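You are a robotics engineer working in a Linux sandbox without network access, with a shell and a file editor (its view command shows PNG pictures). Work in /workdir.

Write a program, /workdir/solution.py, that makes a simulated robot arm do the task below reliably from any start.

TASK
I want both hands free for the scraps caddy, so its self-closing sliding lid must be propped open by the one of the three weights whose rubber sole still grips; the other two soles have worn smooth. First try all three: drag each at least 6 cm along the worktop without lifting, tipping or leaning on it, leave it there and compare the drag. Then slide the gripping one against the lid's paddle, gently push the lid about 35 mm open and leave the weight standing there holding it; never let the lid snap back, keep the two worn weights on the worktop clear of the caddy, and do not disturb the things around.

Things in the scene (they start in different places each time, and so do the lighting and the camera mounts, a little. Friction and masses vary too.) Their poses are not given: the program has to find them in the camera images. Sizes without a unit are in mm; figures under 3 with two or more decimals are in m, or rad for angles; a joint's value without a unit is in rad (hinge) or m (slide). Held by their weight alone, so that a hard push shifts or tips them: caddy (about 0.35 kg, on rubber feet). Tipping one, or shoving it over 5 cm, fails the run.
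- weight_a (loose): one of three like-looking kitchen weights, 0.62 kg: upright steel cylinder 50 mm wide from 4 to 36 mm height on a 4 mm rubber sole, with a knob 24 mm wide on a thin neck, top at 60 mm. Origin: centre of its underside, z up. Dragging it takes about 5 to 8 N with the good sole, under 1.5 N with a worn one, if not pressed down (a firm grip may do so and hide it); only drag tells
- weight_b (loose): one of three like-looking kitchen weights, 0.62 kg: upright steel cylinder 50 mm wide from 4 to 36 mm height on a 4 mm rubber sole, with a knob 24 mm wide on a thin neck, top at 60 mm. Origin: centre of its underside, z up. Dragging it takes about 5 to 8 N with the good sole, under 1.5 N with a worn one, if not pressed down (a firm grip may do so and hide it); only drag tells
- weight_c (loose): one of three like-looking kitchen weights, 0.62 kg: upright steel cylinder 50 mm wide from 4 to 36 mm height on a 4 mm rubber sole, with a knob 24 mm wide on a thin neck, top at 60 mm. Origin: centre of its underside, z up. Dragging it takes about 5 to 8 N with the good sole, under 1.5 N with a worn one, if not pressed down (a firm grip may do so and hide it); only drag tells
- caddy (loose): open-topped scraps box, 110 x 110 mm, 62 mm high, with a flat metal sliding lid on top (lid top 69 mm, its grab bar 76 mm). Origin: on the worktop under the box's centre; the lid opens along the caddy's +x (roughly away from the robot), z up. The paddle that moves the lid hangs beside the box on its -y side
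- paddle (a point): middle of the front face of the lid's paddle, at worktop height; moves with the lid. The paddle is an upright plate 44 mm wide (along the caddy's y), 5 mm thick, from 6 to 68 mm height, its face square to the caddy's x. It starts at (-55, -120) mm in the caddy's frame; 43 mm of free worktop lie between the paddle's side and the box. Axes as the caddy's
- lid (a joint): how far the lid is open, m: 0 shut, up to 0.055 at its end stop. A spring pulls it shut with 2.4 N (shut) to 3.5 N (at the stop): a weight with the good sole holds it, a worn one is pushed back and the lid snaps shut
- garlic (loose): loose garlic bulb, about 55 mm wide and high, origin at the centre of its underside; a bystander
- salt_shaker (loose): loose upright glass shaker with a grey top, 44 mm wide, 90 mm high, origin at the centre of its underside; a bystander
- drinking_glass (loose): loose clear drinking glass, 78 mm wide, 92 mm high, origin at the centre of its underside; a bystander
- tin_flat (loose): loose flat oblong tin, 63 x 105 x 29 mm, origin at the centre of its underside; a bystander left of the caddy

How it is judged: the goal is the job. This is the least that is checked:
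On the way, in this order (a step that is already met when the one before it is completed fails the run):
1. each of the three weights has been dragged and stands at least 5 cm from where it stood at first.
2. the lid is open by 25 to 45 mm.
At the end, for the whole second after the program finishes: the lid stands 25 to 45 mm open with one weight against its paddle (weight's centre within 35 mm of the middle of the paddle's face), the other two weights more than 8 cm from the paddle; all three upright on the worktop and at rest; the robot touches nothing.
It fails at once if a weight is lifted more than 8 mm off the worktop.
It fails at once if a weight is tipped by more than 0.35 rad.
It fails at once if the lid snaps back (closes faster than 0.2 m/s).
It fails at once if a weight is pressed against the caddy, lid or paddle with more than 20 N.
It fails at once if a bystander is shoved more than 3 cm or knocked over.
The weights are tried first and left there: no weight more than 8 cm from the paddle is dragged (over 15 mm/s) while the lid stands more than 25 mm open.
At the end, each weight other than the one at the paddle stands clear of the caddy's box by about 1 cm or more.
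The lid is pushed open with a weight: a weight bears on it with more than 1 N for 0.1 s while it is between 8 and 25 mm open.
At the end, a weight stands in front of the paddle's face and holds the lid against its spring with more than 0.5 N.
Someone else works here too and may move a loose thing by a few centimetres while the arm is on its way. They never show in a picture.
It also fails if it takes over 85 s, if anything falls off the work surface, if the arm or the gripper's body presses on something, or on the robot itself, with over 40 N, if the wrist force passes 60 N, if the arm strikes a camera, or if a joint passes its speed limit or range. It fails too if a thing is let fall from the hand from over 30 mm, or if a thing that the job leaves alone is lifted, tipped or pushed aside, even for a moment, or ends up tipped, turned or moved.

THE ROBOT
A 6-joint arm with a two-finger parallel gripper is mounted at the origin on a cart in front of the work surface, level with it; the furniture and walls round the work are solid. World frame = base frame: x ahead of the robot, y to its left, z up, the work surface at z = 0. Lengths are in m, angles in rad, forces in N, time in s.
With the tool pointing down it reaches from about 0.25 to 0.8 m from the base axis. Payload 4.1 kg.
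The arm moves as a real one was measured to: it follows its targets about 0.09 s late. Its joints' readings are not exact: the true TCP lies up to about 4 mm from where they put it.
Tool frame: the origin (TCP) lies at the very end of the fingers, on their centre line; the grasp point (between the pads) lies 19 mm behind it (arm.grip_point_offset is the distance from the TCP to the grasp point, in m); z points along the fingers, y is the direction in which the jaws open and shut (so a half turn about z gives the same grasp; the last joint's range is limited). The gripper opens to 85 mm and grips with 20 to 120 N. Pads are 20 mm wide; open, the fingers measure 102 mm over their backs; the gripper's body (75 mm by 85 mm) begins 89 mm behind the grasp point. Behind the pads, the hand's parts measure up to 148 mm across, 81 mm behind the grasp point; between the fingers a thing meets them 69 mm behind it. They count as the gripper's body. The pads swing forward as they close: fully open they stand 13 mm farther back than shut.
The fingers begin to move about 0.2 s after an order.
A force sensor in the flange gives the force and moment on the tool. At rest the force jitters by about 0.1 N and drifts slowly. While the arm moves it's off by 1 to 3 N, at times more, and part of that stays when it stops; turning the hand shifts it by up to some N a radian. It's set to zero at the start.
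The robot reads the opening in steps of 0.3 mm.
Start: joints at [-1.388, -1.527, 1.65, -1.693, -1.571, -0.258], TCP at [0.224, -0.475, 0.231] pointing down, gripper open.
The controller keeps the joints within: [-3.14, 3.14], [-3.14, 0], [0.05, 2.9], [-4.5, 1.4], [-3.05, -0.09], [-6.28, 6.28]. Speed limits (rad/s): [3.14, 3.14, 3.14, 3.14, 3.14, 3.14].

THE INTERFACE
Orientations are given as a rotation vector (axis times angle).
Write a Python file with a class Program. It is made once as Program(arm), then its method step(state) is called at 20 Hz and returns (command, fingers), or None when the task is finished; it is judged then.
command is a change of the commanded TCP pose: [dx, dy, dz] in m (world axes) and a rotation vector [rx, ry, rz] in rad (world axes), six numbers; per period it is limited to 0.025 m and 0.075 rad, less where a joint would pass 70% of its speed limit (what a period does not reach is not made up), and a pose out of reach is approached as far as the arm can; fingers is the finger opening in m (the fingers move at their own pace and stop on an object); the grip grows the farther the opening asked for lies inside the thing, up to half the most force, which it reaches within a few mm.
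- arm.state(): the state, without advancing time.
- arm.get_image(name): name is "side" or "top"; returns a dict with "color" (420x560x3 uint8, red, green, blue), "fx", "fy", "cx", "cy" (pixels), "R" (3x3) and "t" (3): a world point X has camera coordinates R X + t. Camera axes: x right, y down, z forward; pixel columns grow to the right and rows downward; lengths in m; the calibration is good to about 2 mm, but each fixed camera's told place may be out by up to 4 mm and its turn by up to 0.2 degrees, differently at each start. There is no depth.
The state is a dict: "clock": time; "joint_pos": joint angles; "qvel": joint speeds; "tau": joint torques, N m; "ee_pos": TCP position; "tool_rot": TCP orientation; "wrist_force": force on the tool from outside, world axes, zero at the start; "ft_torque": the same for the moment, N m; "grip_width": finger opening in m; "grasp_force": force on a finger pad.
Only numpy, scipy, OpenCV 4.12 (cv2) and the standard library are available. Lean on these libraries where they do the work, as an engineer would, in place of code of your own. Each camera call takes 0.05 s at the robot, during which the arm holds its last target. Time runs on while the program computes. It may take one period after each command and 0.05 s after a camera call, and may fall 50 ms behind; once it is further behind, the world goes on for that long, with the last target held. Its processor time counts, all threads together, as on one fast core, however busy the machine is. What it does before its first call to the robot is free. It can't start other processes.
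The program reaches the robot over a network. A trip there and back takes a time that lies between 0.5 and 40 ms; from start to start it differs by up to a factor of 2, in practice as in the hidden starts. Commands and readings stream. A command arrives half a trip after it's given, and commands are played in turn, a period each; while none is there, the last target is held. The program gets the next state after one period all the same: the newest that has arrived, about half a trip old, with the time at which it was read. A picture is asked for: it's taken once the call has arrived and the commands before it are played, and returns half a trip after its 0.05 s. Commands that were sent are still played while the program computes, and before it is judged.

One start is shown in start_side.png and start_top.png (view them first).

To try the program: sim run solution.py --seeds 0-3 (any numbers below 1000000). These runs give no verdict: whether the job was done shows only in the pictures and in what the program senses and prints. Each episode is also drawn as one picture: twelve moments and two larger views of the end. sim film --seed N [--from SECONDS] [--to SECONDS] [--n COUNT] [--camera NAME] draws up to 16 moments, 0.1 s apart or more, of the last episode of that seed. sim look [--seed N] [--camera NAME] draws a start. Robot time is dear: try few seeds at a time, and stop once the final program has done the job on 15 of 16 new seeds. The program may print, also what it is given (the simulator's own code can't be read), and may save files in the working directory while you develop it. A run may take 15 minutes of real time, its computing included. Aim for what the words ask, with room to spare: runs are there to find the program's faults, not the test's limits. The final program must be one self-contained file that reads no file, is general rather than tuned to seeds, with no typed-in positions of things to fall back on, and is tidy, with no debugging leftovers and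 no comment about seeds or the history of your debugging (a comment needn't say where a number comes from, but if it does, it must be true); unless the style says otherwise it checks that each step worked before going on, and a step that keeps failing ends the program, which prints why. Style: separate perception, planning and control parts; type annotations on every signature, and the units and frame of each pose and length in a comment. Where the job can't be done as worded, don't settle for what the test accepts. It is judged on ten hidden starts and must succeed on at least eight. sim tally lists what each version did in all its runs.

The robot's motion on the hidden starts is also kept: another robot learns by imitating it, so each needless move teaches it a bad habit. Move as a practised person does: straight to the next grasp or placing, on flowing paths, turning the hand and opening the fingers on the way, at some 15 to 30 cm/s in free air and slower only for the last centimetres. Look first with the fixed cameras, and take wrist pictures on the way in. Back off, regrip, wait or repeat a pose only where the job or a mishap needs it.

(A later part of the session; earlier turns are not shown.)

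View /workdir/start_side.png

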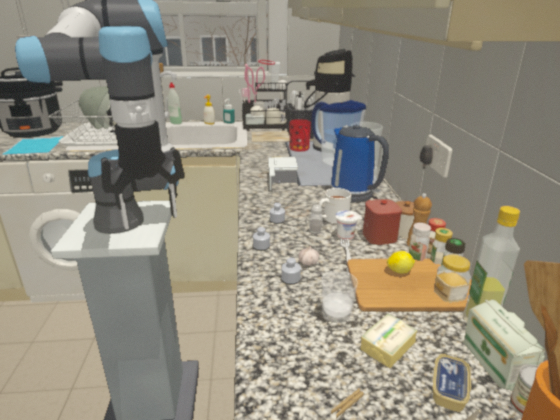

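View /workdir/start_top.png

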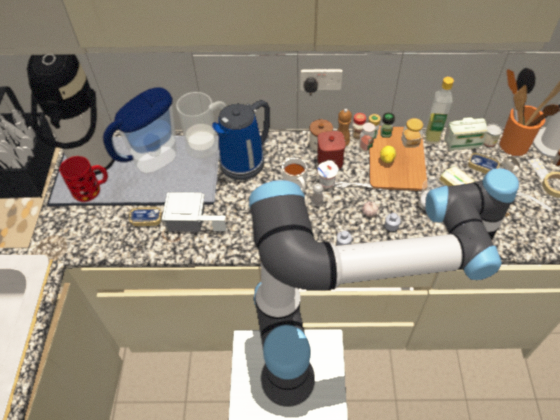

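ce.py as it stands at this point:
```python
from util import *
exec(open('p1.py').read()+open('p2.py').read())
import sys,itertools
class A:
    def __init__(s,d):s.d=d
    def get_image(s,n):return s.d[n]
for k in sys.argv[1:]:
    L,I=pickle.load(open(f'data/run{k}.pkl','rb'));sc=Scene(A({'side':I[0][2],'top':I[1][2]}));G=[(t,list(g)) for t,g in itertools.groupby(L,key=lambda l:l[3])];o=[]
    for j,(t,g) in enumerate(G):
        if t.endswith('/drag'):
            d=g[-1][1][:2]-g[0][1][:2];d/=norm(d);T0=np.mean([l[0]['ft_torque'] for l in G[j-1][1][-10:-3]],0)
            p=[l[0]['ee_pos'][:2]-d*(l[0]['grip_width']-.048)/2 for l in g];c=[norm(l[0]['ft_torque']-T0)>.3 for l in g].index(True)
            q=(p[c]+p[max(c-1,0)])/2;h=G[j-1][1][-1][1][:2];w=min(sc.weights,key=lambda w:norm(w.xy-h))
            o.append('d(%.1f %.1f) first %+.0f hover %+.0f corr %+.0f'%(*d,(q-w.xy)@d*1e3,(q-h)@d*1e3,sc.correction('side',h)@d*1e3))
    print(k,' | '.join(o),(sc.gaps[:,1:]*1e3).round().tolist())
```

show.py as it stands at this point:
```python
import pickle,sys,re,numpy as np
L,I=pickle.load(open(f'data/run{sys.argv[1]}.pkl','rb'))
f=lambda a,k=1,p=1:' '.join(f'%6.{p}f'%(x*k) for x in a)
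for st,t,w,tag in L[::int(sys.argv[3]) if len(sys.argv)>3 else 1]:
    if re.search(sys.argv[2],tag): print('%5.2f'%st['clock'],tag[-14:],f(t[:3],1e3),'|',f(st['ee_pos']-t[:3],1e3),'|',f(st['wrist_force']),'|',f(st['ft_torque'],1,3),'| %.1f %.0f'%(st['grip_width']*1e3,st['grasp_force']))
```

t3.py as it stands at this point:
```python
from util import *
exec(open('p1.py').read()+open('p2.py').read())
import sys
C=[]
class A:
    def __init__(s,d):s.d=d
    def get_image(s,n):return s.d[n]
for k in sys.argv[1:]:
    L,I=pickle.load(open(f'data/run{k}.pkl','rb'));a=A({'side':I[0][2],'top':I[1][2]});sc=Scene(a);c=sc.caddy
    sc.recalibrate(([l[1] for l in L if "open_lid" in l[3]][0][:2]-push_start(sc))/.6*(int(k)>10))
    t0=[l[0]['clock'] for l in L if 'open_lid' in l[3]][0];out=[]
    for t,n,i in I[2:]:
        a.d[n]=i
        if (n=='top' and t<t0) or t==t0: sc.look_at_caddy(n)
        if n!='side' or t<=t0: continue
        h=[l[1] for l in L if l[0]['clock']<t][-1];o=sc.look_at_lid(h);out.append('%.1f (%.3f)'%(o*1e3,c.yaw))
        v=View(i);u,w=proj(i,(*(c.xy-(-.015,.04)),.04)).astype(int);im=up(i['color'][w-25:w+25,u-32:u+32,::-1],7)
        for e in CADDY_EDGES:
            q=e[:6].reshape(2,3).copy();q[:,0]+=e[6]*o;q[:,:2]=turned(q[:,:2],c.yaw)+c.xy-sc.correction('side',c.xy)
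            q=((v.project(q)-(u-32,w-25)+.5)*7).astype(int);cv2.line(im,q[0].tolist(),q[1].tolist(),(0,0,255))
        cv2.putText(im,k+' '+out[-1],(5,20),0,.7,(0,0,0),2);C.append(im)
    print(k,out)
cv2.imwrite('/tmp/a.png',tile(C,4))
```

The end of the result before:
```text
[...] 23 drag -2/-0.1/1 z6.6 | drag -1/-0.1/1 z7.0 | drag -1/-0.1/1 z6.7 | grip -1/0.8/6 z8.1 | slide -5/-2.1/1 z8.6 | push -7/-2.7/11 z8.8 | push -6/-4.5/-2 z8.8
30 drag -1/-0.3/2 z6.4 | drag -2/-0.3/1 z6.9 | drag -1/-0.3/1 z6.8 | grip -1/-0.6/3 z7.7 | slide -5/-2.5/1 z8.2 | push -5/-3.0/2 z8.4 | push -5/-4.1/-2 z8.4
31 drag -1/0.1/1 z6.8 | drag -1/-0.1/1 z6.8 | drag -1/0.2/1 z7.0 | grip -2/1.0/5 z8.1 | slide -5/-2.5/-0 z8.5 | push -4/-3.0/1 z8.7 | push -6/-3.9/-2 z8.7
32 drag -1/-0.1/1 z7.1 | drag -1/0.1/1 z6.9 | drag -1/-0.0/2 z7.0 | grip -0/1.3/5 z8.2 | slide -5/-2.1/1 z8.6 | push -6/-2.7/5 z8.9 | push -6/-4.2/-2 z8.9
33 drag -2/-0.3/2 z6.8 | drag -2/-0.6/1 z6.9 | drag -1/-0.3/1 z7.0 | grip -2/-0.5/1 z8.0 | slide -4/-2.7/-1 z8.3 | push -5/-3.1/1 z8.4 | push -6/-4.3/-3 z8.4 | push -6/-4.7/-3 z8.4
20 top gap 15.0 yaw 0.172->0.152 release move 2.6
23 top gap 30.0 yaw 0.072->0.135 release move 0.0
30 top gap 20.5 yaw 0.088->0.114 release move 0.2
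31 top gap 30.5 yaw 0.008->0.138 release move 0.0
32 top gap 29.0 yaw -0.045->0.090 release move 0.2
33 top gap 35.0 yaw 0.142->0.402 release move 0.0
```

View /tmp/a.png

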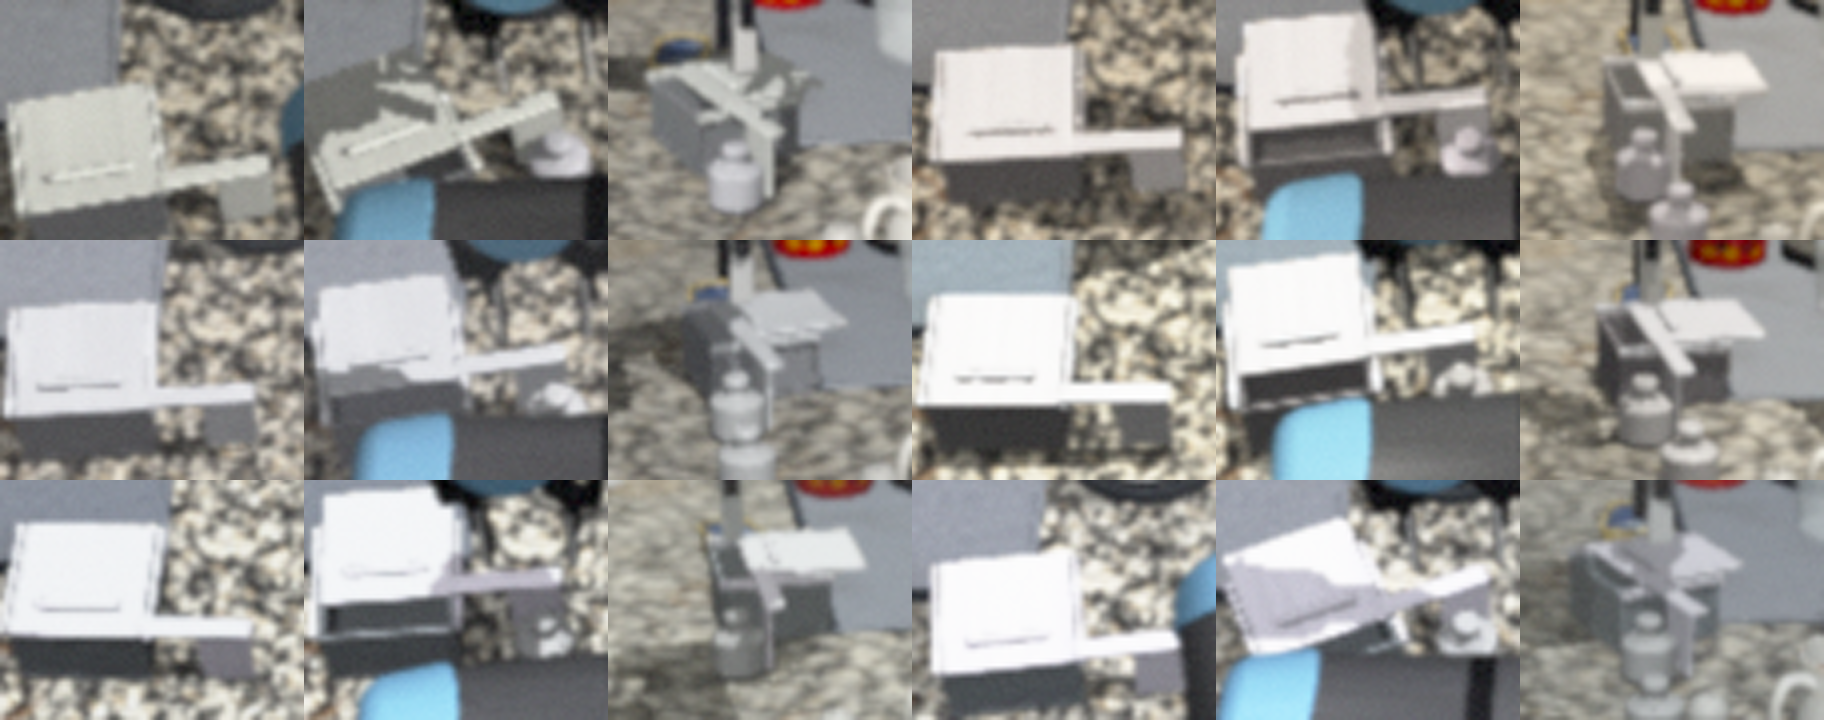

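```bash
cd /workdir; python3 ce.py 30 31 32; python3 show.py 32 'try_weight/drag' 1 | sed -n 1,12p|cut -c1-120;  python3 show.py 30 'open_lid|release' 2 |tail -28|cut -c1-120; python3 t3.py 30 33 20
```

View /tmp/a.png

```text
30 d(0.7 0.7) first -2 hover -2 corr +0 | d(0.1 1.0) first -2 hover +0 corr -1 | d(0.1 1.0) first -3 hover -0 corr -1 [[-8.0, -1.0], [-10.0, 18.0]]
31 d(0.5 0.9) first +14 hover -3 corr +8 | d(0.1 1.0) first -0 hover +2 corr +3 | d(-0.0 1.0) first +0 hover +2 corr +3 [[11.0, 6.0], [11.0, 6.0], [12.0, 25.0]]
32 d(0.1 1.0) first -14 hover -14 corr +2 | d(0.1 1.0) first -7 hover +2 corr +1 | d(0.1 1.0) first -10 hover -0 corr +1 [[2.0, 1.0], [1.0, 9.0]]
 3.71 ry_weight/drag  507.2   -9.3    7.0 |   -0.2   -0.2    3.9 |    2.0    0.4   -0.2 |  0.005 -0.018  0.046 | 80.0 0
 3.76 ry_weight/drag  507.3   -9.1    7.0 |   -0.2   -0.4    1.5 |    2.1    0.4    0.1 | -0.023 -0.004  0.039 | 80.0 0
 3.81 ry_weight/drag  507.3   -8.7    7.0 |   -0.3   -0.7    0.3 |    1.8    0.2    0.6 | -0.016 -0.008  0.023 | 80.0 0
 3.86 ry_weight/drag  507.4   -8.1    7.0 |   -0.3   -1.1   -0.1 |    2.1    0.4    0.7 | -0.022 -0.014  0.056 | 80.0 0
 3.91 ry_weight/drag  507.5   -7.3    7.1 |   -0.3   -1.7   -0.1 |    1.9    0.5    0.6 | -0.015  0.020  0.050 | 80.0 0
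 3.96 ry_weight/drag  507.7   -6.4    7.1 |   -0.4   -2.2   -0.1 |    1.6    0.4    0.8 | -0.010  0.003  0.044 | 80.0 0
 4.01 ry_weight/drag  507.8   -5.3    7.1 |   -0.4   -2.7   -0.1 |    1.5    0.7    0.5 | -0.025  0.004  0.037 | 80.0 0
 4.06 ry_weight/drag  508.0   -4.0    7.1 |   -0.5   -3.4   -0.0 |    0.9   -3.7    0.3 | -1.226  0.251  0.012 | 80.0 2
 4.11 ry_weight/drag  508.3   -2.5    7.1 |   -0.6   -4.2   -0.0 |    1.6   -4.1    0.6 | -1.348  0.215  0.029 | 80.0 2
 4.16 ry_weight/drag  508.5   -0.9    7.1 |   -0.6   -4.8    0.0 |    1.6   -3.9    0.1 | -1.330  0.213  0.027 | 80.0 2
 4.21 ry_weight/drag  508.8    0.9    7.1 |   -0.7   -5.3    0.0 |    1.3   -4.1    0.0 | -1.301  0.195  0.019 | 80.0 2
 4.26 ry_weight/drag  509.1    2.9    7.1 |   -0.8   -5.8    0.0 |    1.3   -4.6   -0.1 | -1.289  0.197  0.022 | 80.0 2
21.43 lid/push/slide  481.5  158.4    8.3 |   -4.9   -0.4   -0.4 |   -3.5   -3.1   -3.9 | -0.031  0.530  0.067 | 47.7 36
21.53 lid/push/slide  484.4  158.6    8.2 |   -4.9   -0.4   -0.4 |   -4.4   -2.0   -4.0 | -0.026  0.517  0.097 | 47.7 36
21.63 lid/push/slide  487.4  158.9    8.2 |   -4.9   -0.4   -0.4 |   -3.5   -2.8   -3.5 | -0.041  0.639  0.064 | 47.7 36
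21.73 lid/push/slide  490.4  159.2    8.2 |   -4.9   -0.4   -0.4 |   -3.1   -2.3   -3.4 | -0.041  0.633  0.033 | 47.7 36
21.83 lid/push/slide  493.3  159.4    8.3 |   -5.0   -0.4   -0.4 |   -8.3   -3.7    1.0 | -0.315  1.903  0.047 | 47.7 37
21.93 lid/push/slide  496.3  159.7    8.3 |   -5.1   -0.4   -0.4 |   -6.2   -3.6   -1.8 | -0.269  1.229  0.056 | 47.7 37
22.03 lid/push/slide  499.3  159.9    8.3 |   -5.2   -0.5   -0.5 |   -9.0   -4.1    1.1 | -0.390  2.037  0.078 | 47.7 37
22.13 lid/push/slide  502.3  160.2    8.4 |   -5.2   -0.5   -0.5 |   -7.7   -3.7   -0.8 | -0.291  1.647  0.054 | 47.7 37
22.23 lid/push/slide  505.2  160.5    8.4 |   -5.2   -0.5   -0.6 |   -7.1   -3.6   -1.9 | -0.232  1.468  0.072 | 47.7 36
22.33 lid/push/slide  508.2  160.7    8.4 |   -5.2   -0.4   -0.6 |   -7.0   -2.8   -3.0 | -0.218  1.397  0.092 | 47.7 36
22.43 lid/push/slide  511.2  161.0    8.4 |   -5.2   -0.4   -0.6 |   -7.3   -3.8   -3.3 | -0.227  1.395  0.076 | 47.7 36
22.53 lid/push/slide  514.2  161.2    8.4 |   -5.2   -0.5   -0.6 |   -7.0   -3.7   -3.1 | -0.236  1.437  0.069 | 47.7 36
22.63 lid/push/slide  517.1  161.5    8.4 |   -5.2   -0.5   -0.6 |   -6.5   -3.3   -3.3 | -0.255  1.441  0.057 | 47.7 36
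22.73 lid/push/slide  520.1  161.8    8.4 |   -5.3   -0.5   -0.6 |   -7.1   -3.5   -2.9 | -0.282  1.459  0.066 | 47.7 36
22.83 open_lid/wait  521.0  161.8    8.4 |   -3.2   -0.3   -0.6 |   -6.9   -3.9   -2.6 | -0.283  1.429  0.076 | 47.7 36
22.93 lid/push/slide  521.0  161.8    8.5 |   -1.2   -0.1   -0.8 |   -6.5   -3.6   -1.7 | -0.263  1.384  0.050 | 47.7 36
23.11 lid/push/slide  521.2  161.9    8.5 |   -1.1   -0.1   -0.7 |   -5.7   -3.5   -4.2 | -0.270  1.106  0.063 | 47.7 36
23.21 lid/push/slide  521.9  162.0    8.5 |   -1.7   -0.2   -0.7 |   -5.3   -3.5   -5.1 | -0.256  0.977  0.050 | 47.7 36
23.31 lid/push/slide  523.0  162.1    8.5 |   -2.3   -0.3   -0.6 |   -5.8   -4.3   -4.0 | -0.268  1.115  0.074 | 47.7 36
23.41 lid/push/slide  524.6  162.3    8.5 |   -3.0   -0.4   -0.6 |   -5.5   -4.4   -3.8 | -0.306  1.217  0.047 | 47.7 36
23.51 lid/push/slide  526.6  162.5    8.4 |   -3.6   -0.5   -0.6 |   -6.0   -4.3   -4.6 | -0.346  1.200  0.039 | 47.7 36
23.61 lid/push/slide  529.1  162.8    8.4 |   -4.3   -0.5   -0.6 |   -6.8   -4.2   -3.8 | -0.375  1.285  0.080 | 47.7 36
23.71 lid/push/slide  531.9  163.1    8.4 |   -4.9   -0.6   -0.6 |   -6.3   -4.3   -3.4 | -0.409  1.368  0.061 | 47.7 36
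23.81 open_lid/wait  532.8  163.2    8.4 |   -3.1   -0.4   -0.6 |   -6.7   -5.0   -3.6 | -0.462  1.376  0.041 | 47.7 36
23.91 let_go/release  532.8  163.2    8.2 |   -1.1   -0.2   -0.4 |   -6.4   -4.2   -3.6 | -0.426  1.354  0.054 | 47.7 36
24.07 o/release/wait  532.8  163.2    8.2 |   -0.9   -0.2   -0.5 |   -8.7   -5.1    0.2 | -0.537  1.967  0.063 | 47.7 37
24.18 o/release/wait  532.8  163.2    8.2 |   -0.9   -0.2   -0.5 |   -9.1   -4.9    1.0 | -0.584  2.123  0.060 | 47.7 37
24.27 o/release/wait  532.8  163.2    8.2 |   -0.1   -0.0   -0.1 |   -2.1   -2.6   -0.1 |  0.034 -0.050  0.084 | 58.1 0
30 ['26.2 (0.118)', '40.6 (0.098)', '30.2 (0.205)', '30.5 (0.206)']
33 ['15.4 (0.256)', '32.0 (0.341)', '37.7 (0.334)', '34.7 (0.378)', '34.5 (0.377)']
20 ['-0.7 (0.326)', '42.8 (0.321)', '39.1 (0.327)', '34.5 (0.363)', '36.8 (0.330)']
```

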